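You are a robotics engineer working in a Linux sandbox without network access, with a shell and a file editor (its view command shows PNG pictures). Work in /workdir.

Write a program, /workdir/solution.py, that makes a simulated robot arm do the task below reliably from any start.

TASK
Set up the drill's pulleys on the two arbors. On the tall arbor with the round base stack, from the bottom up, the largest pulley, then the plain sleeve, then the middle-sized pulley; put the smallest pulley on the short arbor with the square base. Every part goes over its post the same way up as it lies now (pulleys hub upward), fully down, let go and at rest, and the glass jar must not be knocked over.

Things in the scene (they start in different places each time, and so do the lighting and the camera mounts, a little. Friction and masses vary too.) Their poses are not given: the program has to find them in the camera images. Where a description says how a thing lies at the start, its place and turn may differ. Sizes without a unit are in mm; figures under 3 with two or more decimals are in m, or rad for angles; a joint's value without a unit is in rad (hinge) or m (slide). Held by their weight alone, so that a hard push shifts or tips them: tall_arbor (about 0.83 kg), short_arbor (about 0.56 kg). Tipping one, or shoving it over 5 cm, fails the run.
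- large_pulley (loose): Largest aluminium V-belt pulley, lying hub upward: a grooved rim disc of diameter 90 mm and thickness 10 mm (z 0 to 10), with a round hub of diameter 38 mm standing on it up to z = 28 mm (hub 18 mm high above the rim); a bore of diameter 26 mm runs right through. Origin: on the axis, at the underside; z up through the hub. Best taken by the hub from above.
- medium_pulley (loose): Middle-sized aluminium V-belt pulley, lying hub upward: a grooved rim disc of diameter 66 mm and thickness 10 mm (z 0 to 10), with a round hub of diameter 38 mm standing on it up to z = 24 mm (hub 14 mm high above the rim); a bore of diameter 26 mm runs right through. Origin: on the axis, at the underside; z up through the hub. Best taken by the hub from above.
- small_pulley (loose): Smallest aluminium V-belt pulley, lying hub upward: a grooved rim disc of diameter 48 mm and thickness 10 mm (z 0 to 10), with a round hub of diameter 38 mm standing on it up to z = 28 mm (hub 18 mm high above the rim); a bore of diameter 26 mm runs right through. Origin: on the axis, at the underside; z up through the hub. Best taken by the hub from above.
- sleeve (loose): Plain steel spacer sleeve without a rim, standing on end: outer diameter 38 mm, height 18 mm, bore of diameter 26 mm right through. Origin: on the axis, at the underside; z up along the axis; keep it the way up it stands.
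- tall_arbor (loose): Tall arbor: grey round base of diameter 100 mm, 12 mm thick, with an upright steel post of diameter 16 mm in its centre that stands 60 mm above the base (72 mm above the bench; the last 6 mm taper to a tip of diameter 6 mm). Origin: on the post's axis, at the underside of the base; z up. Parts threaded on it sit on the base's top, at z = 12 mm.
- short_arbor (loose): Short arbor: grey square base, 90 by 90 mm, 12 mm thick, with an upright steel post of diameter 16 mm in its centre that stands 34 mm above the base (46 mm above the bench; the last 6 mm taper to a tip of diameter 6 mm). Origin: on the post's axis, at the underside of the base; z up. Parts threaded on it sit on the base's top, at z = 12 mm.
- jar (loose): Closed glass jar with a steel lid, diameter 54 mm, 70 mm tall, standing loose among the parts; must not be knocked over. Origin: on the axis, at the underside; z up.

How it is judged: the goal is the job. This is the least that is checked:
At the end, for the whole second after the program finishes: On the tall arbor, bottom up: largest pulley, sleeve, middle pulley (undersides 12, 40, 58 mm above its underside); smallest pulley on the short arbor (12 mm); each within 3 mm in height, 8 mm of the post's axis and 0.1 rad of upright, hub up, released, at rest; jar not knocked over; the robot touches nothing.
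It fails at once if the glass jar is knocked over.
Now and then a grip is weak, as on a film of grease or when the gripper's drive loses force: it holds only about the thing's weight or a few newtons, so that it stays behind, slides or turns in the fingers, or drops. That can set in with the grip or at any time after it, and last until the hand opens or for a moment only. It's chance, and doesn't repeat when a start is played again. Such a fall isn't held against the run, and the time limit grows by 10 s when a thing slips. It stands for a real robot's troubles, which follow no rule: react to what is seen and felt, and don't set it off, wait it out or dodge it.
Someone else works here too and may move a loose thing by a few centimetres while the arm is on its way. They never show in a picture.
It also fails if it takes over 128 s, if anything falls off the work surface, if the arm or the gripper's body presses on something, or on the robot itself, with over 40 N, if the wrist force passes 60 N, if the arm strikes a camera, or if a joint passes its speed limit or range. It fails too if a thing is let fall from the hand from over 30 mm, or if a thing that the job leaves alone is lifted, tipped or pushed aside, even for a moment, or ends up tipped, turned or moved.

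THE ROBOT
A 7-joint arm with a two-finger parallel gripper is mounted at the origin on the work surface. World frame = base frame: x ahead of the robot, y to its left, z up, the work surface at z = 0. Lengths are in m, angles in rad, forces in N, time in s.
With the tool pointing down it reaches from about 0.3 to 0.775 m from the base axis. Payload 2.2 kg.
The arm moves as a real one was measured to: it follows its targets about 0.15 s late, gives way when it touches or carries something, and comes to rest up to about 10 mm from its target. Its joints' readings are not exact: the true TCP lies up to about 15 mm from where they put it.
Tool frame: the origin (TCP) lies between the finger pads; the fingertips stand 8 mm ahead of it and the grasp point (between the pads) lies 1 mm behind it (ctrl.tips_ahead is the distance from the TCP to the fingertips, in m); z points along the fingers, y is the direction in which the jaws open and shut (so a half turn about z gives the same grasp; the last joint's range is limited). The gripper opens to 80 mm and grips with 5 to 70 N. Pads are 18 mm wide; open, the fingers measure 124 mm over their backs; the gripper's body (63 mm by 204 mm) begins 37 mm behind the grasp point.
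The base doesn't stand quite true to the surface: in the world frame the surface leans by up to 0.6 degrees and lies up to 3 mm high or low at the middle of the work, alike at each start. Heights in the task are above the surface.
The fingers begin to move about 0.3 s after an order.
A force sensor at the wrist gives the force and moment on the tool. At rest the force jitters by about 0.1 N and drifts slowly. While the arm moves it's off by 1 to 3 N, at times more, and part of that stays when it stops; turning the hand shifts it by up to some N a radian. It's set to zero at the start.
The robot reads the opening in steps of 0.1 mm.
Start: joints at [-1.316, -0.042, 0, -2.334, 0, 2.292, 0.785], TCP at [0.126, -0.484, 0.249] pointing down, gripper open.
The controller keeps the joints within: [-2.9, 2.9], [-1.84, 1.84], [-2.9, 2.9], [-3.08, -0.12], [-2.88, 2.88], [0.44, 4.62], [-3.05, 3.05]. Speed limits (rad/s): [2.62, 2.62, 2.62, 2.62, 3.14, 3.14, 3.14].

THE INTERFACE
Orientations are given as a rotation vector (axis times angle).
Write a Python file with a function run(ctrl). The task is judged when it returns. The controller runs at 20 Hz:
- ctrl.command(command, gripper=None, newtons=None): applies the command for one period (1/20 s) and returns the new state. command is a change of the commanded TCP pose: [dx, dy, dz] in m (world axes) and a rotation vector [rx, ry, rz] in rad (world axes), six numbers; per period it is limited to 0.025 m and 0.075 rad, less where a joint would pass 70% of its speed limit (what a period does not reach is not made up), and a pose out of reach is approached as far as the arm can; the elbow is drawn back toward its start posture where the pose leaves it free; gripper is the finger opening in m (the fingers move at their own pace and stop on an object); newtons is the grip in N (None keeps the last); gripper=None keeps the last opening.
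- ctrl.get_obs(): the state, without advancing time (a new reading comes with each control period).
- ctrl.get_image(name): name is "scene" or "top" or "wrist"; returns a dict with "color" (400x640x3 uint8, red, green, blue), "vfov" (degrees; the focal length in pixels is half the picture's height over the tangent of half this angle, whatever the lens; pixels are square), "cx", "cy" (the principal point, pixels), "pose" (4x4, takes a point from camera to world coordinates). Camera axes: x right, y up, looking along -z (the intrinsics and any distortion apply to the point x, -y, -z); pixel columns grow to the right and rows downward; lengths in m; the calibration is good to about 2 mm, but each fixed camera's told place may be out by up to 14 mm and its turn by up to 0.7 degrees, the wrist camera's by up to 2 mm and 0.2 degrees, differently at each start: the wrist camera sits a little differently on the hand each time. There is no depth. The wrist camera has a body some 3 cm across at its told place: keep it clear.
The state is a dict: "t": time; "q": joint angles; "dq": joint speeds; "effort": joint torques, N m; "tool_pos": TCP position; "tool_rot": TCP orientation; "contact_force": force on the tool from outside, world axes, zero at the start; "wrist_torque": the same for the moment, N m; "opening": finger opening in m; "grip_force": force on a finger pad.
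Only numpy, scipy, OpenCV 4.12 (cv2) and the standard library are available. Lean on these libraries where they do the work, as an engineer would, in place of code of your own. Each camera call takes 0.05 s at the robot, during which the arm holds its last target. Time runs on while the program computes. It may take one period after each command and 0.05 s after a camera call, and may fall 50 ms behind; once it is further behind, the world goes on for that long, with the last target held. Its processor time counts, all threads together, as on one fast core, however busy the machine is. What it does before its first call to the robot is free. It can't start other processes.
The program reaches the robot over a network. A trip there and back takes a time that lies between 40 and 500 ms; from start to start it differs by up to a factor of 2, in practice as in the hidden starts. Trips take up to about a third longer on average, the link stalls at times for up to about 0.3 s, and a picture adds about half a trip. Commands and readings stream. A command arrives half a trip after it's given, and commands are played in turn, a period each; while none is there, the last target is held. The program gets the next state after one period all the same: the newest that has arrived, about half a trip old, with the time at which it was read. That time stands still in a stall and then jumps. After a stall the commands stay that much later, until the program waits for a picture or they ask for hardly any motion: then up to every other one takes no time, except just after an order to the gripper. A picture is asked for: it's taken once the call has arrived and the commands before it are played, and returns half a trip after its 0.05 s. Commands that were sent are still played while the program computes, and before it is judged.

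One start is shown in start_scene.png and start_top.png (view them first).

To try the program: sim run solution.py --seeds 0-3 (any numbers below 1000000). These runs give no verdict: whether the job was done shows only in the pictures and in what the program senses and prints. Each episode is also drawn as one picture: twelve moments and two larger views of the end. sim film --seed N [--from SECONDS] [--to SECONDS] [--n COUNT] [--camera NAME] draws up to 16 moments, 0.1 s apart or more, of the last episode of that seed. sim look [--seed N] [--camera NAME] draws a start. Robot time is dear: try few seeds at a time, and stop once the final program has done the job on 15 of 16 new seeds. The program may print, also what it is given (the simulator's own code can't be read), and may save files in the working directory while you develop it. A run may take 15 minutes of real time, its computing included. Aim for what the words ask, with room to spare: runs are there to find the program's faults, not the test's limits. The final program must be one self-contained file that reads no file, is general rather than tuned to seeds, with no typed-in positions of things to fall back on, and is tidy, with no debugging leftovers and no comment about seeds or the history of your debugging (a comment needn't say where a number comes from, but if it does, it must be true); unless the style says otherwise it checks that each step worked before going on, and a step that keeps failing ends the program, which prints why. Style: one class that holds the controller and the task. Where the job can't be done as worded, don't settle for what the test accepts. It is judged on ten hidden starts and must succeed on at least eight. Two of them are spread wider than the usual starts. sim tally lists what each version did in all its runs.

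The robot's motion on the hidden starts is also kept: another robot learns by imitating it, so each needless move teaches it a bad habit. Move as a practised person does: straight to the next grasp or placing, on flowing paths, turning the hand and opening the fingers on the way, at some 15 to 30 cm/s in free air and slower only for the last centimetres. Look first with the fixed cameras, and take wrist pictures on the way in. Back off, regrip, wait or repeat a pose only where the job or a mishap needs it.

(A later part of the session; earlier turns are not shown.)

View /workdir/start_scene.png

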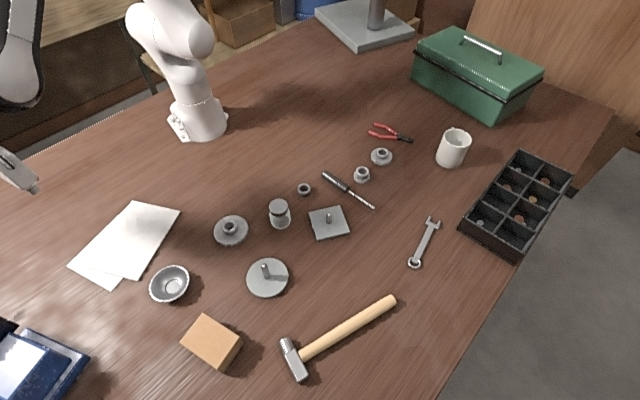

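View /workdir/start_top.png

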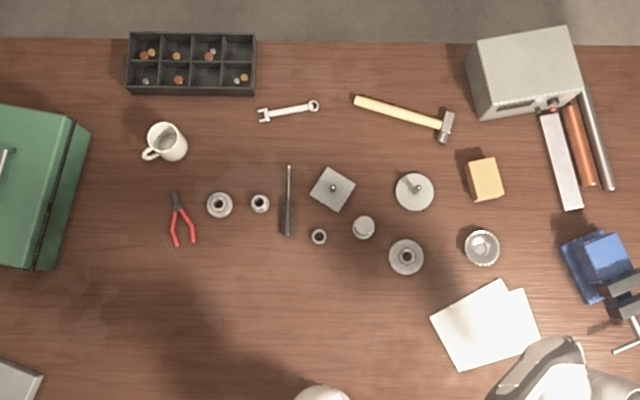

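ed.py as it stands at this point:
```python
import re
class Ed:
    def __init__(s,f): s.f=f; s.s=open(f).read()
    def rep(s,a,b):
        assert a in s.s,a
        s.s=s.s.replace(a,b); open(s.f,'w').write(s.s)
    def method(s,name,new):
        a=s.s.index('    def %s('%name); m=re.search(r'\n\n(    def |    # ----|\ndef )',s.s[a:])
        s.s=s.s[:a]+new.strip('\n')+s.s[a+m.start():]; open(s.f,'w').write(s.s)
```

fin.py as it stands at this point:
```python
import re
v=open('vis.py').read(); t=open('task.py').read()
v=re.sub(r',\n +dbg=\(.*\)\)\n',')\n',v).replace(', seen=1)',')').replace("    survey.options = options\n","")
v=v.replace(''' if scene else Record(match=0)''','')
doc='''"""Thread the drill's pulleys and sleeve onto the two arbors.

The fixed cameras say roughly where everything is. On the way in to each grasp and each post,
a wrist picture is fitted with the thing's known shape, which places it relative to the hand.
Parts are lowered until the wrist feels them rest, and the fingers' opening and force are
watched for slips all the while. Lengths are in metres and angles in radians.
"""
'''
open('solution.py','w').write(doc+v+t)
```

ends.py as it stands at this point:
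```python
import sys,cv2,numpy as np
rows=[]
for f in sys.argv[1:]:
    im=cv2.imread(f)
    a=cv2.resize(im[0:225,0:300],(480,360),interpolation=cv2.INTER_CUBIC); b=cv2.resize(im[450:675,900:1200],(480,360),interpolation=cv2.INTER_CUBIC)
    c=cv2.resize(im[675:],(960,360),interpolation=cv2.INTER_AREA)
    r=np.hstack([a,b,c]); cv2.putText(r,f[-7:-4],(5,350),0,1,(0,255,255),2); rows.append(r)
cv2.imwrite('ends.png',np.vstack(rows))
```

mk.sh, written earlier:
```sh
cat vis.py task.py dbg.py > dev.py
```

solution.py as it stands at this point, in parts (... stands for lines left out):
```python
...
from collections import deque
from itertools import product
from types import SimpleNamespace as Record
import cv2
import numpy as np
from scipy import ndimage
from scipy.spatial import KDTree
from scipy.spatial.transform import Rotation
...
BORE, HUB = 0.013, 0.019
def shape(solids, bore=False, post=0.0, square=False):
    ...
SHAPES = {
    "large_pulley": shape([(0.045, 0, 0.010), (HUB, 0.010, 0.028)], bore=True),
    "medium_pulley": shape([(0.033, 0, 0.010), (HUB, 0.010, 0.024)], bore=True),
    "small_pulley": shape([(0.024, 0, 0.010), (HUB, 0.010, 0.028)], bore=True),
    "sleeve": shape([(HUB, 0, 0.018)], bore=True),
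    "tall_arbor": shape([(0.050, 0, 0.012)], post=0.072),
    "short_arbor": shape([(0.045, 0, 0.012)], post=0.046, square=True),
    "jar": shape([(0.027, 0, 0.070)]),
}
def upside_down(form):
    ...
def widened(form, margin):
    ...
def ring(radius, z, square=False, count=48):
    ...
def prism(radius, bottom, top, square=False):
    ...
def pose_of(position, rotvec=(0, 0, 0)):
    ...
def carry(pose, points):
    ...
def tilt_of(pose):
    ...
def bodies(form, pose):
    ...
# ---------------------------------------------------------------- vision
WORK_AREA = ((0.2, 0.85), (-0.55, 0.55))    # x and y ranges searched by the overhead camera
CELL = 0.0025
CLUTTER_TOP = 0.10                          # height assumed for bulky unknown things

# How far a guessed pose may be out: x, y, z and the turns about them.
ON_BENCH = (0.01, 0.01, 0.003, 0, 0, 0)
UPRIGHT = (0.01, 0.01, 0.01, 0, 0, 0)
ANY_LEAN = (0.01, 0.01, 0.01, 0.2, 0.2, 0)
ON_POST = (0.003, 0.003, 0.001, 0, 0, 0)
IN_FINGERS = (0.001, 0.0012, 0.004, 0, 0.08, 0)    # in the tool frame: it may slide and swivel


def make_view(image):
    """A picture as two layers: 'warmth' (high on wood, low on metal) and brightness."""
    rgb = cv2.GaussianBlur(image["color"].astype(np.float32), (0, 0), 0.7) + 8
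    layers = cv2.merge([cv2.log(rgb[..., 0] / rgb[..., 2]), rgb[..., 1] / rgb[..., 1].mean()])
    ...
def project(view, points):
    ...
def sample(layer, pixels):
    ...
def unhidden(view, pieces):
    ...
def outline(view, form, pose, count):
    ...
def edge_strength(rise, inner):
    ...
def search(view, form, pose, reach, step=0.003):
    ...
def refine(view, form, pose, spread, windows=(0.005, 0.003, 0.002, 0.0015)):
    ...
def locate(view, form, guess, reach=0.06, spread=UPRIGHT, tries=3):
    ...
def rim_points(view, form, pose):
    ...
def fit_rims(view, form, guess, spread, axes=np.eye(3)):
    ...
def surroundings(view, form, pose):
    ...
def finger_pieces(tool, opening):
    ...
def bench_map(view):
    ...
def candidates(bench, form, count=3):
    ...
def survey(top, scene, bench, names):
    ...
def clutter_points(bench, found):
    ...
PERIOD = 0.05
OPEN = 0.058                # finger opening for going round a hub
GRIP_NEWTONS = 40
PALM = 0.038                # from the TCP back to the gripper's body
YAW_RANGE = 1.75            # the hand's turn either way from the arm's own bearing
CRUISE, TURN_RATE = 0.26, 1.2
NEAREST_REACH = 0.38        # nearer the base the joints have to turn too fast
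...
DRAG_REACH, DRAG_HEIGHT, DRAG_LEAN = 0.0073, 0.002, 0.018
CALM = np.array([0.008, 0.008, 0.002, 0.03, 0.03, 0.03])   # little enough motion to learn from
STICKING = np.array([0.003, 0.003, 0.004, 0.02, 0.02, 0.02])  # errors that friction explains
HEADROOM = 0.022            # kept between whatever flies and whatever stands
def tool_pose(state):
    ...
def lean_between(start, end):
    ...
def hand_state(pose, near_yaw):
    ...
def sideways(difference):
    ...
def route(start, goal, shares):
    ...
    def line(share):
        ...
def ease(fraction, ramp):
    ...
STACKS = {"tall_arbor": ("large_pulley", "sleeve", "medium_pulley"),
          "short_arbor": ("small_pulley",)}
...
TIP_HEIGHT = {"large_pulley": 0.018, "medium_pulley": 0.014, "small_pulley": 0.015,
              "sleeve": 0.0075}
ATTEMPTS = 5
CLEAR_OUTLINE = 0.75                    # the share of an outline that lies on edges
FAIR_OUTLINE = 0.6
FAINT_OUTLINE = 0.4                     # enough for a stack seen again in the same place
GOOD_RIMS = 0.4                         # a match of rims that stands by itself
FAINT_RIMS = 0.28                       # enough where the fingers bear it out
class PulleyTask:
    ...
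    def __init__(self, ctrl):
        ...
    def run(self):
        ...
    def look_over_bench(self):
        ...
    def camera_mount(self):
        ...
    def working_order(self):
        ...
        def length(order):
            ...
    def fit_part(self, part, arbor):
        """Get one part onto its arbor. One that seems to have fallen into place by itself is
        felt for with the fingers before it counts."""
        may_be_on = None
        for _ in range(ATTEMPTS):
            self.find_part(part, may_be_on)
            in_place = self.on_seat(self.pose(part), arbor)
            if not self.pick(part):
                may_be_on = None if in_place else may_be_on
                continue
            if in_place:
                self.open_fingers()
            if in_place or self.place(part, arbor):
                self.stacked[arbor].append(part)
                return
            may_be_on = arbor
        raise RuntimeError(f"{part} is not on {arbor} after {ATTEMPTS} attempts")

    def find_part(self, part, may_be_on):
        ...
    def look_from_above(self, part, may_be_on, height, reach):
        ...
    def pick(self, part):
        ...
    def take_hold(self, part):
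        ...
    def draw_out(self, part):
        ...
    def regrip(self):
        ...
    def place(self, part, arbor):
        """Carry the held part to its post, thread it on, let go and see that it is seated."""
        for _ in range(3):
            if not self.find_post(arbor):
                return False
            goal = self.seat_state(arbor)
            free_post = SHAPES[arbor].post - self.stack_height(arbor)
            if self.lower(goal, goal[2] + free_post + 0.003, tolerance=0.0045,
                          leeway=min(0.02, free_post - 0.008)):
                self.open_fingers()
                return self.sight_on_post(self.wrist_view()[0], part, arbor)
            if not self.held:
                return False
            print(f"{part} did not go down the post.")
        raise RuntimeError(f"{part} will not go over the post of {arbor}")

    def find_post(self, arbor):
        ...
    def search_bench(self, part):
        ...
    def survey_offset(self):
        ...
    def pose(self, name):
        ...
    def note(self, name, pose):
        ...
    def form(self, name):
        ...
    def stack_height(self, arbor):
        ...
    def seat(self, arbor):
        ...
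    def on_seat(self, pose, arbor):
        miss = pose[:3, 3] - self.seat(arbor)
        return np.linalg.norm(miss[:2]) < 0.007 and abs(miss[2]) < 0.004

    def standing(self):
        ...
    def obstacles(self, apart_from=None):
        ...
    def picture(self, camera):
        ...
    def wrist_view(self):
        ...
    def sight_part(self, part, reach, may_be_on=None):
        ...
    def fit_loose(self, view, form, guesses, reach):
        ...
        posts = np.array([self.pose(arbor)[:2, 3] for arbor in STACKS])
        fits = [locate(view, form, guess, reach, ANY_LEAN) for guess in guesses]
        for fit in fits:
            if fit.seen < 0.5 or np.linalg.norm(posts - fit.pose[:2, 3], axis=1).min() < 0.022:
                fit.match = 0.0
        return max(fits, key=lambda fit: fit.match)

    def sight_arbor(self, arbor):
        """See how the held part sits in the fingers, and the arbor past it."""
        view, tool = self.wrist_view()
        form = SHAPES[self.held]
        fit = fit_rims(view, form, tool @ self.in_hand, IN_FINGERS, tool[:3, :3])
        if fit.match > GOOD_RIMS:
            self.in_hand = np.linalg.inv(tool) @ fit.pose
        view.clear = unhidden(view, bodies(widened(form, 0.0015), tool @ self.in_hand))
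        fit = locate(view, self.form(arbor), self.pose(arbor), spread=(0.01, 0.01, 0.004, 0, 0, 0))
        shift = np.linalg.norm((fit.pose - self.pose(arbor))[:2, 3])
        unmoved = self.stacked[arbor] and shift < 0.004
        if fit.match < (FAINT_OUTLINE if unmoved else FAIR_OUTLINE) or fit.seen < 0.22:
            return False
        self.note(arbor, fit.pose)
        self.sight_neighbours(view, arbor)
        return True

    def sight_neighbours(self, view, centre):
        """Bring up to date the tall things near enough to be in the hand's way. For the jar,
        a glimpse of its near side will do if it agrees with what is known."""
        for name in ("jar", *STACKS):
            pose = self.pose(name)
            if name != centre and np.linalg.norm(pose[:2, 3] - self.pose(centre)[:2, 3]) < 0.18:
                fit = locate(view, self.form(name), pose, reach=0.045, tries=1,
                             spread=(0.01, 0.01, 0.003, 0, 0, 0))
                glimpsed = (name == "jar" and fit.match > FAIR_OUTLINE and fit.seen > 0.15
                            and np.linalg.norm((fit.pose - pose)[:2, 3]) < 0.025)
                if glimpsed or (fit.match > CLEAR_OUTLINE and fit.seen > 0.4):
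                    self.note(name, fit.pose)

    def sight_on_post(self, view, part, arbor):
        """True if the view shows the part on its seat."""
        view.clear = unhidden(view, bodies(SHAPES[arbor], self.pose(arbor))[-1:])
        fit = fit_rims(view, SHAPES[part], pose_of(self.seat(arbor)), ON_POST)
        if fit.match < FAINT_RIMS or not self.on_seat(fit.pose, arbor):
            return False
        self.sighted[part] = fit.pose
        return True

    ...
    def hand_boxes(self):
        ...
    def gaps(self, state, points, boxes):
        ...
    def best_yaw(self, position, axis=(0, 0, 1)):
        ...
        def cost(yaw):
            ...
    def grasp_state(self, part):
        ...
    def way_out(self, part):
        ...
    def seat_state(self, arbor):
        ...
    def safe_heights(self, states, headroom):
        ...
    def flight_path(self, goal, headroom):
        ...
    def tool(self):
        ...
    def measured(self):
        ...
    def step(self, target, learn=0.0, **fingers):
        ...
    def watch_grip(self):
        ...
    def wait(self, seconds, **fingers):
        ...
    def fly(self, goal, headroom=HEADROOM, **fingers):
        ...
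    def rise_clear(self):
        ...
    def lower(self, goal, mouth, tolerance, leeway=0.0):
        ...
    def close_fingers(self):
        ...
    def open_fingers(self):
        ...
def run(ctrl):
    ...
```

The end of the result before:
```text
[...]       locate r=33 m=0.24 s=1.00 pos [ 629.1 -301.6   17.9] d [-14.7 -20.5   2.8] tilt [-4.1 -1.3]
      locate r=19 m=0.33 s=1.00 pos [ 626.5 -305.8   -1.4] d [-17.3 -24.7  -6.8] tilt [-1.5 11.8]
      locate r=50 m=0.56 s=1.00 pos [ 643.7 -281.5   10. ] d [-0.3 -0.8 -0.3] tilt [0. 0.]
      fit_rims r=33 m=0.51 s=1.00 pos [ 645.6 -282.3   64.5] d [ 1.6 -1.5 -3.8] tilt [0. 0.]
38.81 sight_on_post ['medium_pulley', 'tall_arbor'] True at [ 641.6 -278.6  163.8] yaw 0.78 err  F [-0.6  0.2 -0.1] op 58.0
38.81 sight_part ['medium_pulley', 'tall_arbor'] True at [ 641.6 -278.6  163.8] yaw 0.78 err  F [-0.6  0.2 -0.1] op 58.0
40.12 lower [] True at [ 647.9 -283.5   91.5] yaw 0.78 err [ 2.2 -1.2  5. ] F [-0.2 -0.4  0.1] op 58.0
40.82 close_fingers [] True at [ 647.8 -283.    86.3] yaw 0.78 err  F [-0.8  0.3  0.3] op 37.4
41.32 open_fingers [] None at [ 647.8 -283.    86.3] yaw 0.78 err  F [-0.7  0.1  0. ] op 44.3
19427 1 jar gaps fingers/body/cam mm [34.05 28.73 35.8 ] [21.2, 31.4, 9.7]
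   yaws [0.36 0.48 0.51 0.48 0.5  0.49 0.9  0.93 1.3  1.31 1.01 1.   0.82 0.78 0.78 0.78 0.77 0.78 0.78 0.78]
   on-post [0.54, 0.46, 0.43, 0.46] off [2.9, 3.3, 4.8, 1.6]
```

```bash
cd /workdir && cat > zz.py <<'E'
import pickle,glob,numpy as np
lev={.045:12,.019:40,.033:58,.024:12}
for f in sorted(glob.glob('data/r_*.pkl')):
    r=pickle.load(open(f,'rb')); s='';t=''
    for p in r['pics']:
        o=''
        if p.get('ph')=='sight_arbor':
            for n,fo,g,x in p['fits']:
                if n=='locate' and fo.post: o=' A%5.1f'%(x.pose[2,3]*1e3); tall=fo.post>.06; break
        if p.get('ph')=='sight_on_post' and p['fits'] and p['fits'][0][0]=='fit_rims':
            n,fo,g,x=p['fits'][0]; o=' P%5.1f(%.2f,%.1f)'%(x.pose[2,3]*1e3-lev[fo.solids[0][0]],x.match,1e3*np.linalg.norm((x.pose-g)[:2,3]))
        if o:
            if tall: s+=o
            else: t+=o
    print(f[7:-4].ljust(6),s,' ||',t)
E
python3 zz.py
```

```text
12440   A  3.7 A  3.0 A  2.2  ||  A  7.6
12441   A  9.1 A  8.4 A 10.0  ||  A  6.9
1358    A  3.4 A  5.0 A 11.2  ||  A  4.7
1359    A  6.7 A  7.2 A  6.6  ||  A  3.6
1360    A  3.5 A  4.6 A  6.1  ||  A  2.6
1361    A  4.8 A  6.9 A  4.9  ||  A  2.2
16177   A  8.3 A  7.1 A 10.4  ||  A  7.1
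16178   A  4.0 A  1.8 A  1.4  ||  A  8.2
16180   A  6.7 A  8.2 A  7.8  ||  A  2.5
19427   A  6.5 A  9.7 A 10.3  ||  A  4.0
21147   A  7.1 A  6.6 A  6.5 A  6.9  ||  A  7.1
22967   A  5.0  || 
22968   A  8.5 A 11.1  ||  A  5.9
26889   A  2.7 A  0.7 A  1.6  ||  A  4.0
27414   A  2.8 A  2.4 A  3.1  ||  A  5.2
28261   A  2.8 A  0.9 A  1.5  ||  A  4.0
29191   A  4.9 A  4.4 A  7.4  ||  A  7.5
29194   A  8.6 A  6.9 A  7.8  ||  A  6.1
7601     ||  A  9.1
7955    A  4.9 A  6.9 A  6.0  ||  A  2.5
9264    A  5.1 A  4.8 A  3.1 A  3.9  ||  A  5.1
9265    A  4.7 A  3.7 A  3.8  ||  A  5.4
```

```bash
cd /workdir && sed -i "s/if p.get('ph')=='sight_on_post' and/if p.get('ph')=='' and p['name']=='wrist' and/" zz.py && python3 zz.py
```

```text
12440   A  3.7 P  3.1(0.48,1.0) A  3.0 P  1.4(0.59,1.4) A  2.2 P  1.4(0.57,1.0)  ||  A  7.6 P  6.6(0.55,1.9)
12441   A  9.1 P  7.2(0.49,0.4) A  8.4 P  7.4(0.48,5.1) A 10.0 P  9.6(0.41,2.0)  ||  A  6.9 P  6.4(0.46,1.3)
1358    A  3.4 P  3.4(0.52,1.3) A  5.0 P  3.6(0.52,1.9) A 11.2 P 10.1(0.32,2.2)  ||  A  4.7 P  3.1(0.47,2.6)
1359    A  6.7 P  4.6(0.51,1.9) A  7.2 P  4.3(0.52,2.5) A  6.6 P  4.1(0.56,0.2)  ||  A  3.6 P  2.7(0.50,3.6)
1360    A  3.5 P  2.0(0.47,3.5) A  4.6 P  2.4(0.62,3.2) A  6.1 P  2.5(0.52,2.5)  ||  A  2.6 P  0.5(0.54,2.9)
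1361    A  4.8 P  5.7(0.36,3.5) A  6.9 P  4.8(0.47,0.9) A  4.9 P  4.7(0.52,2.0)  ||  A  2.2 P  0.4(0.47,1.8)
16177   A  8.3 P  7.7(0.39,1.3) A  7.1 P  6.6(0.57,0.8) A 10.4 P  8.4(0.46,0.8)  ||  A  7.1 P  5.4(0.40,1.9)
16178   A  4.0 P  2.2(0.52,0.1) A  1.8 P  0.4(0.69,1.5) A  1.4 P  1.4(0.64,1.0)  ||  A  8.2 P  7.0(0.59,1.3)
16180   A  6.7 P  6.6(0.39,1.9) A  8.2 P  7.5(0.47,1.7) A  7.8 P  4.9(0.43,1.5)  ||  A  2.5 P  1.2(0.55,1.9)
19427   A  6.5 P  4.4(0.46,3.3) A  9.7 P  9.1(0.43,4.8) A 10.3 P  6.1(0.46,1.6)  ||  A  4.0 P  2.4(0.54,2.9)
21147   A  7.1 P  6.3(0.38,0.5) A  6.6 P  5.0(0.52,0.6) A  6.5 A  6.9 P  4.7(0.62,1.7)  ||  A  7.1 P  4.9(0.55,1.1)
22967   A  5.0  || 
22968   A  8.5 A 11.1  ||  A  5.9
26889   A  2.7 P  0.4(0.56,1.8) A  0.7 P  0.5(0.51,3.4) A  1.6 P -0.1(0.50,0.7)  ||  A  4.0 P  2.1(0.49,2.5)
27414   A  2.8 A  2.4 A  3.1  ||  A  5.2
28261   A  2.8 P -0.3(0.58,2.9) A  0.9 P  0.6(0.50,3.5) A  1.5 P  0.3(0.53,0.2)  ||  A  4.0 P  2.8(0.51,2.4)
29191   A  4.9 A  4.4 A  7.4  ||  A  7.5
29194   A  8.6 A  6.9 A  7.8  ||  A  6.1
7601     ||  A  9.1
7955    A  4.9 P  2.2(0.53,2.5) A  6.9 P  3.8(0.54,2.4) A  6.0 P  2.8(0.53,0.8)  ||  A  2.5 P  0.4(0.53,2.4)
9264    A  5.1 A  4.8 A  3.1 A  3.9  ||  A  5.1
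9265    A  4.7 A  3.7 A  3.8  ||  A  5.4
```

```bash
cd /workdir && python3 - <<'E'
from ed import Ed
v=Ed('vis.py')
v.rep('''UPRIGHT = (''','''KNOWN_HEIGHT = (0.01, 0.01, 0, 0, 0, 0)
UPRIGHT = (''')
e=Ed('task.py')
e.rep('''                self.stacked[arbor].append(part)
''','''                self.sighted[arbor][2, 3] = self.pose(part)[2, 3] - self.stack_height(arbor)
                self.stacked[arbor].append(part)
''')
e.rep('''        fit = locate(view, self.form(arbor), self.pose(arbor), spread=(0.01, 0.01, 0.004, 0, 0, 0))
''','''        fit = self.fit_standing(view, arbor)
''')
e.rep('''                fit = locate(view, self.form(name), pose, reach=0.045, tries=1,
                             spread=(0.01, 0.01, 0.003, 0, 0, 0))
''','''                fit = self.fit_standing(view, name, reach=0.045, tries=1)
''')
e.rep('''    def sight_arbor(self''','''    def fit_standing(self, view, name, **options):
        """Fit an arbor or the jar. A stack keeps the height at which its last part was seen:
        parts that sit off centre widen its outline, which would make it seem nearer."""
        spread = KNOWN_HEIGHT if self.stacked.get(name) else ON_BENCH
        return locate(view, self.form(name), self.pose(name), spread=spread, **options)

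    def sight_arbor(self''')
e.rep('''                self.sighted[arbor][2, 3] = self.pose(part)[2, 3] - self.stack_height(arbor)
''','''                below = self.seat(arbor)[2] - self.pose(part)[2, 3]
                self.sighted[arbor] = pose_of((0, 0, -below)) @ self.pose(arbor)
''')
E
python3 fin.py; sh mk.sh; awk 'length>100{print FILENAME": "FNR}' solution.py
cat > zt.py <<'E'
import pickle,glob
from solution import *
lev={.045:.012,.019:.040,.033:.058}
for f in sorted(glob.glob('data/r_*.pkl')):
    r=pickle.load(open(f,'rb')); s=''; z=None; A=None
    for p in r['pics']:
        if p['name']!='wrist' or not p['fits']: continue
        v=make_view(p); tool=v.pose@np.linalg.inv(p['mount']); v.clear=unhidden(v,finger_pieces(tool,p['obs']['opening']))
        if p['ph']=='sight_arbor' and p['held']!='small_pulley':
            n,fo,g,x=p['fits'][1]
            if n!='locate': break
            v.clear=unhidden(v,bodies(widened(SHAPES[p['held']],.0015),p['fits'][0][3].pose))
            g=g.copy()
            if z is not None: g[2,3]=z
            y=locate(v,fo,g,spread=ON_BENCH if z is None else KNOWN_HEIGHT); 
            s+=' A(m%.2f->%.2f dxy%.1f dz%.1f)'%(x.match,y.match,1e3*np.linalg.norm((x.pose-y.pose)[:2,3]),1e3*(y.pose-x.pose)[2,3]); A=y.pose
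        if p['ph']=='' and A is not None and p['fits'][0][0]=='fit_rims' and p['fits'][0][1].radius in lev:
            fo=p['fits'][0][1]; seat=A[:3,3]+(0,0,lev[fo.radius])
            v.clear=unhidden(v,bodies(SHAPES['tall_arbor'],A)[-1:])
            y=fit_rims(v,fo,pose_of(seat),ON_POST); d=(y.pose[:3,3]-seat)*1e3
            s+=' P(%.2f xy%.1f z%.1f)'%(y.match,np.hypot(*d[:2]),d[2]); z=y.pose[2,3]-lev[fo.radius]
    if z is not None: print(f[7:-4].ljust(6),s)
E
python3 zt.py
```

```text
12440   A(m1.00->1.00 dxy0.0 dz-0.1) P(0.46 xy2.2 z-0.5) A(m0.94->0.93 dxy0.0 dz0.1) P(0.59 xy1.4 z-1.7) A(m0.88->0.88 dxy0.1 dz-0.8) P(0.52 xy1.5 z-0.4)
12441   A(m1.00->1.00 dxy0.0 dz-0.5) P(0.45 xy2.1 z-1.4) A(m0.91->0.80 dxy0.2 dz-1.3) P(0.57 xy3.4 z-1.1) A(m0.97->0.74 dxy0.3 dz-4.0) P(0.43 xy2.0 z0.6)
1358    A(m1.00->1.00 dxy0.0 dz-0.1) P(0.52 xy1.3 z0.1) A(m0.94->0.80 dxy0.4 dz-1.6) P(0.51 xy1.9 z-0.1) A(m0.85->0.41 dxy0.8 dz-7.9) P(0.43 xy0.3 z-0.3)
1359    A(m0.93->0.91 dxy0.0 dz-0.7) P(0.51 xy1.9 z-1.9) A(m0.79->0.71 dxy0.4 dz-3.1) P(0.56 xy2.8 z-1.7) A(m0.87->0.71 dxy0.4 dz-4.2) P(0.54 xy0.8 z0.3)
1360    A(m1.00->1.00 dxy0.0 dz0.0) P(0.50 xy3.4 z-1.8) A(m0.78->0.64 dxy1.0 dz-2.9) P(0.61 xy3.7 z0.2) A(m0.87->0.77 dxy1.0 dz-4.2) P(0.50 xy3.4 z0.5)
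1361    A(m1.00->1.00 dxy0.1 dz-0.3) P(0.36 xy3.5 z0.2) A(m0.95->0.71 dxy0.4 dz-2.2) P(0.45 xy1.3 z-0.3) A(m0.98->0.97 dxy0.0 dz-0.4) P(0.52 xy1.5 z-1.3)
16177   A(m1.00->1.00 dxy0.0 dz-0.3) P(0.37 xy2.4 z-0.4) A(m0.98->0.93 dxy0.1 dz0.5) P(0.57 xy1.4 z-1.4) A(m0.94->0.78 dxy0.4 dz-4.2) P(0.36 xy1.1 z-0.7)
16178   A(m1.00->1.00 dxy0.0 dz-0.3) P(0.49 xy1.6 z-1.7) A(m0.82->0.81 dxy0.0 dz0.3) P(0.69 xy1.7 z-1.5) A(m0.98->0.97 dxy0.1 dz-0.8) P(0.64 xy1.5 z0.4)
16180   A(m1.00->1.00 dxy0.0 dz-0.2) P(0.39 xy2.5 z-0.2) A(m0.96->0.76 dxy0.2 dz-1.8) P(0.49 xy1.8 z0.1) A(m1.00->0.95 dxy0.1 dz-1.3) P(0.43 xy1.5 z-1.7)
19427   A(m0.93->0.93 dxy0.0 dz-0.2) P(0.36 xy8.2 z-0.2) A(m0.65->0.64 dxy0.4 dz-3.6) P(0.50 xy3.7 z-1.9) A(m0.89->0.76 dxy0.6 dz-6.1) P(0.50 xy1.4 z-1.5)
21147   A(m1.00->1.00 dxy0.0 dz-0.3) P(0.35 xy2.0 z-0.7) A(m1.00->0.99 dxy0.1 dz-0.5) P(0.49 xy2.2 z-0.8) A(m0.87->0.90 dxy0.1 dz-1.2) A(m0.89->0.86 dxy0.1 dz-1.7) P(0.61 xy2.3 z-0.7)
26889   A(m1.00->1.00 dxy0.0 dz0.3) P(0.56 xy1.8 z-2.5) A(m1.00->1.00 dxy0.0 dz-0.3) P(0.51 xy3.1 z-0.6) A(m0.81->0.76 dxy0.1 dz-1.8) P(0.49 xy0.7 z-0.5)
28261   A(m1.00->1.00 dxy0.1 dz0.3) P(0.57 xy2.9 z-3.2) A(m1.00->0.96 dxy0.1 dz-1.0) P(0.50 xy3.2 z-0.1) A(m0.83->0.78 dxy0.1 dz-1.7) P(0.52 xy0.5 z-0.6)
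7955    A(m1.00->1.00 dxy0.0 dz-0.2) P(0.52 xy2.5 z-2.3) A(m0.69->0.74 dxy0.7 dz-4.6) P(0.56 xy2.4 z-0.3) A(m0.87->0.79 dxy0.4 dz-3.9) P(0.55 xy1.1 z-0.0)
```

```bash
cd /workdir && cat > zt2.py <<'E'
import pickle,glob
from solution import *
lev={.045:.012,.019:.040,.033:.058,.024:.012}
rg=np.random.RandomState(1); R={}
for f in sorted(glob.glob('data/r_*.pkl')):
    r=pickle.load(open(f,'rb')); z={}; A=None
    for p in r['pics']:
        if p['name']!='wrist' or not p['fits']: continue
        if p['ph']=='sight_arbor':
            if p['fits'][1][0]!='locate': break
            A=p['fits'][1][3].pose.copy(); an='short_arbor' if p['held']=='small_pulley' else 'tall_arbor'
            if an in z: A[2,3]=z[an]
        if p['ph']=='' and A is not None and p['fits'][0][0]=='fit_rims':
            v=make_view(p); tool=v.pose@np.linalg.inv(p['mount']); v.clear=unhidden(v,finger_pieces(tool,p['obs']['opening']))
            fo=p['fits'][0][1]; seat=A[:3,3]+(0,0,lev[fo.radius]); left=(tool@p['in_hand'])[:3,3]
            v.clear=unhidden(v,bodies(SHAPES[an],A)[-1:])
            s='%s r%d hand xy%.1f z%.1f'%(f[7:-4].ljust(6),fo.radius*1e3,1e3*np.linalg.norm((left-seat)[:2]),1e3*(left-seat)[2])
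            for k,(g,sp) in enumerate([(seat,ON_POST),(np.r_[left[:2],seat[2]],(.002,.002,.001,0,0,0)),(np.r_[(left+seat)[:2]/2,seat[2]],(.002,.002,.0015,0,0,0))]):
                ys=[fit_rims(v,fo,pose_of(g+rg.randn(3)*3e-4),sp) for _ in range(8)]
                d=np.array([y.pose[:3,3]-seat for y in ys])*1e3; m=np.array([y.match for y in ys])
                bad=(m<.28)|(np.hypot(d[:,0],d[:,1])>7)|(abs(d[:,2])>4); R.setdefault(k,[]).append((bad.mean(),m.mean(),d.std(0).max()))
                s+=' | m%.2f-%.2f xy%.1f z%.1f %s'%(m.min(),m.max(),np.hypot(d[:,0],d[:,1]).max(),d[:,2].min(),'BAD%d'%bad.sum() if bad.any() else '    ')
            print(s); z[an]=np.median(d[:,2])/1e3+A[2,3]
for k in R: print(k,np.mean(R[k],0))
E
python3 zt2.py
```

```text
12440  r45 hand xy2.8 z-1.5 | m0.45-0.51 xy2.2 z-2.3      | m0.50-0.54 xy2.1 z-2.3      | m0.52-0.54 xy2.1 z-2.4     
12440  r19 hand xy1.5 z0.9 | m0.59-0.60 xy1.4 z-0.4      | m0.60-0.62 xy1.4 z-0.5      | m0.59-0.61 xy1.4 z-0.6     
12440  r33 hand xy1.3 z0.7 | m0.48-0.52 xy1.6 z-0.1      | m0.48-0.51 xy1.6 z-0.1      | m0.49-0.53 xy1.5 z-0.0     
12440  r24 hand xy2.6 z0.8 | m0.55-0.57 xy1.7 z-1.2      | m0.56-0.57 xy1.4 z-1.1      | m0.55-0.57 xy1.4 z-1.3     
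12441  r24 hand xy2.5 z-0.6 | m0.47-0.49 xy0.9 z-1.8      | m0.40-0.43 xy0.9 z-1.8      | m0.46-0.47 xy1.0 z-2.0     
12441  r45 hand xy3.1 z-2.1 | m0.32-0.47 xy5.3 z-2.0      | m0.47-0.49 xy2.2 z-2.0      | m0.46-0.51 xy2.1 z-2.0     
12441  r19 hand xy3.5 z-0.9 | m0.55-0.59 xy3.7 z-1.3      | m0.34-0.48 xy6.8 z-1.2      | m0.51-0.53 xy3.7 z-1.3     
12441  r33 hand xy2.3 z1.3 | m0.42-0.44 xy1.7 z0.6      | m0.37-0.38 xy1.7 z0.5      | m0.38-0.44 xy1.7 z0.6     
1358   r24 hand xy2.7 z3.0 | m0.45-0.48 xy2.7 z-1.6      | m0.46-0.48 xy2.7 z-2.0      | m0.48-0.48 xy2.7 z-1.9     
1358   r45 hand xy2.4 z1.1 | m0.50-0.54 xy1.5 z-0.1      | m0.40-0.53 xy3.7 z-0.4      | m0.51-0.53 xy1.4 z-0.4     
1358   r19 hand xy1.4 z0.9 | m0.50-0.51 xy2.2 z-0.1      | m0.50-0.52 xy2.2 z-0.0      | m0.50-0.52 xy2.2 z-0.2     
1358   r33 hand xy1.7 z2.1 | m0.42-0.44 xy0.7 z-1.3      | m0.41-0.43 xy0.7 z-0.9      | m0.43-0.44 xy0.7 z-1.3     
1359   r24 hand xy2.7 z-3.5 | m0.49-0.51 xy3.7 z-1.2      | m0.53-0.54 xy2.9 z-1.7      | m0.52-0.54 xy3.6 z-2.1     
1359   r45 hand xy2.4 z-3.4 | m0.36-0.50 xy7.9 z-2.0 BAD4 | m0.51-0.53 xy2.0 z-3.1      | m0.50-0.52 xy1.7 z-3.4     
1359   r19 hand xy2.1 z-1.0 | m0.55-0.57 xy2.8 z-1.2      | m0.54-0.58 xy3.0 z-1.1      | m0.55-0.57 xy2.8 z-1.3     
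1359   r33 hand xy0.5 z0.4 | m0.55-0.57 xy0.4 z0.6      | m0.55-0.56 xy0.4 z0.6      | m0.54-0.56 xy0.4 z0.6     
1360   r24 hand xy4.4 z2.4 | m0.52-0.54 xy3.0 z-2.2      | m0.54-0.56 xy2.9 z-2.3      | m0.54-0.55 xy2.9 z-2.3     
1360   r45 hand xy5.7 z1.7 | m0.33-0.50 xy7.7 z-1.8 BAD4 | m0.50-0.51 xy3.7 z-1.4      | m0.50-0.54 xy3.6 z-2.1     
1360   r19 hand xy3.0 z0.6 | m0.62-0.63 xy3.1 z0.2      | m0.64-0.65 xy3.3 z0.2      | m0.63-0.66 xy3.3 z0.2     
1360   r33 hand xy4.0 z4.6 | m0.50-0.52 xy2.5 z0.0      | m0.51-0.53 xy2.6 z0.1      | m0.52-0.53 xy2.5 z0.4     
1361   r45 hand xy3.4 z-0.9 | m0.35-0.42 xy3.6 z-0.8      | m0.39-0.40 xy3.6 z-0.7      | m0.37-0.38 xy3.6 z-0.3     
1361   r19 hand xy0.9 z-1.8 | m0.44-0.48 xy1.0 z-0.6      | m0.45-0.49 xy1.1 z-0.7      | m0.46-0.49 xy1.0 z-0.7     
1361   r24 hand xy2.3 z-0.6 | m0.47-0.49 xy1.9 z-2.1      | m0.48-0.49 xy1.9 z-2.0      | m0.48-0.49 xy1.9 z-2.1     
1361   r33 hand xy2.3 z-2.0 | m0.51-0.54 xy2.0 z-1.4      | m0.53-0.54 xy1.7 z-1.4      | m0.52-0.54 xy1.5 z-1.4     
16177  r24 hand xy3.2 z-0.6 | m0.41-0.46 xy2.3 z-2.6      | m0.38-0.39 xy0.9 z-2.1      | m0.41-0.45 xy2.8 z-2.9     
16177  r45 hand xy3.1 z-1.2 | m0.27-0.38 xy5.1 z-0.8 BAD1 | m0.39-0.43 xy2.5 z-0.7      | m0.39-0.41 xy2.5 z-0.7     
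16177  r19 hand xy2.8 z-1.7 | m0.55-0.58 xy1.8 z-1.3      | m0.57-0.61 xy1.8 z-1.0      | m0.56-0.59 xy1.8 z-1.3     
16177  r33 hand xy1.2 z-0.6 | m0.37-0.41 xy1.1 z-1.2      | m0.37-0.43 xy1.1 z-0.9      | m0.37-0.43 xy1.0 z-1.3     
16178  r45 hand xy2.3 z-2.4 | m0.36-0.50 xy5.6 z-2.1      | m0.48-0.51 xy1.8 z-2.2      | m0.51-0.54 xy1.6 z-2.1     
16178  r19 hand xy1.3 z-2.2 | m0.67-0.69 xy2.1 z-1.4      | m0.68-0.70 xy1.7 z-1.4      | m0.68-0.70 xy2.1 z-1.5     
16178  r33 hand xy0.9 z2.5 | m0.63-0.64 xy1.6 z0.5      | m0.62-0.64 xy1.5 z0.2      | m0.62-0.64 xy1.6 z0.4     
16178  r24 hand xy2.2 z-2.1 | m0.57-0.59 xy2.3 z-1.3      | m0.58-0.59 xy2.2 z-1.5      | m0.57-0.59 xy2.2 z-1.5     
16180  r24 hand xy1.7 z-0.3 | m0.56-0.62 xy1.6 z-2.4      | m0.57-0.62 xy1.5 z-2.2      | m0.60-0.62 xy1.7 z-2.5     
16180  r45 hand xy3.1 z-0.0 | m0.38-0.41 xy2.5 z-0.4      | m0.33-0.41 xy3.8 z-1.4      | m0.38-0.41 xy2.5 z-0.4     
16180  r19 hand xy2.1 z-1.4 | m0.46-0.49 xy1.8 z-0.1      | m0.47-0.49 xy1.9 z-0.3      | m0.47-0.50 xy1.8 z-0.2     
16180  r33 hand xy1.6 z-0.4 | m0.41-0.43 xy1.6 z-1.9      | m0.43-0.44 xy1.5 z-1.9      | m0.43-0.44 xy1.6 z-2.0     
19427  r24 hand xy3.0 z-1.3 | m0.52-0.55 xy2.9 z-1.8      | m0.54-0.55 xy3.0 z-2.2      | m0.54-0.55 xy2.8 z-1.8     
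19427  r45 hand xy3.7 z-1.7 | m0.37-0.49 xy8.1 z-2.3 BAD2 | m0.49-0.53 xy3.4 z-3.0      | m0.48-0.52 xy3.3 z-3.2     
19427  r19 hand xy4.5 z0.3 | m0.51-0.52 xy3.3 z0.2      | m0.51-0.55 xy3.1 z-0.2      | m0.53-0.56 xy3.2 z-0.4     
19427  r33 hand xy2.3 z1.9 | m0.49-0.50 xy0.8 z-0.8      | m0.48-0.50 xy0.8 z-0.9      | m0.50-0.51 xy0.8 z-0.9     
21147  r45 hand xy2.3 z-3.6 | m0.35-0.36 xy2.2 z-0.9      | m0.37-0.38 xy2.2 z-0.9      | m0.38-0.42 xy2.1 z-2.2     
21147  r19 hand xy2.0 z-1.9 | m0.49-0.50 xy2.2 z-0.2      | m0.50-0.53 xy2.2 z-0.5      | m0.50-0.52 xy2.2 z-0.5     
21147  r24 hand xy2.0 z-3.9 | m0.50-0.55 xy2.4 z-2.3      | m0.55-0.55 xy2.5 z-2.6      | m0.55-0.56 xy2.2 z-3.3     
21147  r33 hand xy2.1 z0.3 | m0.61-0.62 xy2.3 z-0.2      | m0.63-0.64 xy2.3 z-0.2      | m0.62-0.64 xy2.3 z-0.2     
26889  r45 hand xy2.4 z-3.6 | m0.55-0.56 xy1.9 z-2.8      | m0.56-0.57 xy2.0 z-2.3      | m0.55-0.57 xy2.0 z-3.0     
26889  r19 hand xy2.7 z-1.3 | m0.49-0.52 xy3.2 z-0.3      | m0.50-0.52 xy3.1 z-0.5      | m0.49-0.51 xy2.7 z-0.2     
26889  r24 hand xy2.0 z-3.4 | m0.48-0.50 xy2.9 z-1.9      | m0.47-0.49 xy2.8 z-1.9      | m0.49-0.50 xy2.5 z-2.0     
26889  r33 hand xy0.5 z0.4 | m0.50-0.52 xy0.8 z-0.5      | m0.49-0.51 xy0.8 z-0.4      | m0.49-0.50 xy0.8 z-0.4     
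28261  r45 hand xy2.5 z-1.3 | m0.57-0.58 xy3.0 z-3.2      | m0.54-0.55 xy2.9 z-3.0      | m0.57-0.59 xy3.0 z-3.3     
28261  r19 hand xy2.6 z-1.2 | m0.48-0.50 xy3.4 z-0.0      | m0.49-0.52 xy3.4 z-0.5      | m0.48-0.50 xy3.4 z-0.1     
28261  r24 hand xy1.8 z-3.5 | m0.50-0.51 xy2.5 z-1.5      | m0.49-0.51 xy2.5 z-1.7      | m0.51-0.51 xy2.2 z-1.6     
28261  r33 hand xy0.4 z0.3 | m0.51-0.54 xy0.7 z-0.5      | m0.49-0.53 xy0.7 z-0.7      | m0.50-0.53 xy0.7 z-0.7     
7955   r24 hand xy3.1 z1.1 | m0.52-0.53 xy2.5 z-2.2      | m0.53-0.54 xy2.5 z-2.2      | m0.53-0.54 xy2.4 z-2.3     
7955   r45 hand xy2.8 z-2.5 | m0.50-0.52 xy2.7 z-2.7      | m0.53-0.54 xy2.7 z-2.5      | m0.53-0.54 xy2.5 z-3.0     
7955   r19 hand xy2.0 z-0.6 | m0.57-0.60 xy2.1 z-0.2      | m0.58-0.61 xy2.1 z-0.1      | m0.59-0.60 xy2.1 z-0.1     
7955   r33 hand xy1.3 z0.1 | m0.55-0.57 xy0.7 z-0.3      | m0.52-0.55 xy1.1 z-0.3      | m0.53-0.57 xy0.7 z-0.3     
0 [0.02455357 0.50388815 0.43573145]
1 [0.         0.51055369 0.23353824]
2 [0.         0.51825761 0.14829385]
```

```bash
cd /workdir && python3 - <<'E'
from ed import Ed
v=Ed('vis.py')
v.rep('''KNOWN_HEIGHT = (0.01, 0.01, 0, 0, 0, 0)
''','')
v.rep('''IN_FINGERS = (''','''JUST_PLACED = (0.002, 0.002, 0.0015, 0, 0, 0)
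IN_FINGERS = (''')
e=Ed('task.py')
e.rep('''        spread = KNOWN_HEIGHT if self.stacked.get(name) else ON_BENCH
        return locate(view, self.form(name), self.pose(name), spread=spread, **options)
''','''        fit = locate(view, self.form(name), self.pose(name), spread=ON_BENCH, **options)
        if self.stacked.get(name):
            fit.pose[2, 3] = self.pose(name)[2, 3]
        return fit
''')
e.rep('''                return self.sight_on_post(self.wrist_view()[0], part, arbor)
''','''                view, tool = self.wrist_view()
                return self.sight_on_post(view, part, arbor, left_at=tool @ self.in_hand)
''')
e.rep('''    def sight_on_post(self, view, part, arbor):
        """True if the view shows the part on its seat."""
''','''    def sight_on_post(self, view, part, arbor, left_at=None):
        """True if the view shows the part on its seat. left_at is where the hand let it go."""
        guess, spread = self.seat(arbor), ON_POST
        if left_at is not None:
            guess[:2], spread = (guess[:2] + left_at[:2, 3]) / 2, JUST_PLACED
''')
e.rep("pose_of(self.seat(arbor)), ON_POST)","pose_of(guess), spread)")
e.rep("and abs(miss[2]) < 0.004","and abs(miss[2]) < 0.005")
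E
python3 fin.py; sh mk.sh; awk 'length>100{print FILENAME": "FNR}' solution.py; md5sum solution.py; sim run solution.py --seeds 300-304 && python3 ends.py pics/film_*_30{0,1,2,3,4}.png
```

View /workdir/ends.png

```text
52acc464e1d089face587eb57fbb33b2  solution.py
seed 300: ran (36.4 s, 0.61 s of it while the program computed)
  peaks (forces smoothed over 0.04 s; joint_speed as a share of its limit): {'wrist_N': 9.52, 'joint_speed': 0.34}; upsets: ['large_pulley was moved 15 mm at 10.1 s']
  printed:
    All four parts are seated.
seed 301: ran (35.3 s, 0.61 s of it while the program computed)
  peaks (forces smoothed over 0.04 s; joint_speed as a share of its limit): {'wrist_N': 6.05, 'joint_speed': 0.34}; upsets: ['large_pulley was moved 23 mm at 2.6 s']
  printed:
    All four parts are seated.
seed 302: ran (39.04 s, 0.53 s of it while the program computed)
  peaks (forces smoothed over 0.04 s; joint_speed as a share of its limit): {'wrist_N': 8.13, 'joint_speed': 0.42}; upsets: ['large_pulley was moved 35 mm at 3.6 s']
  printed:
    All four parts are seated.
seed 303: ran (33.89 s, 0.57 s of it while the program computed)
  peaks (forces smoothed over 0.04 s; joint_speed as a share of its limit): {'wrist_N': 6.59, 'joint_speed': 0.39}
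  printed:
    All four parts are seated.
seed 304: ran (32.41 s, 0.7 s of it while the program computed)
  peaks (forces smoothed over 0.04 s; joint_speed as a share of its limit): {'wrist_N': 10.25, 'joint_speed': 0.31}
  printed:
    All four parts are seated.
seed 300 drawn, picture: /workdir/pics/film_54_300.png
seed 301 drawn, picture: /workdir/pics/film_54_301.png
seed 302 drawn, picture: /workdir/pics/film_54_302.png
seed 303 drawn, picture: /workdir/pics/film_54_303.png
seed 304 drawn, picture: /workdir/pics/film_54_304.png
5 run
```

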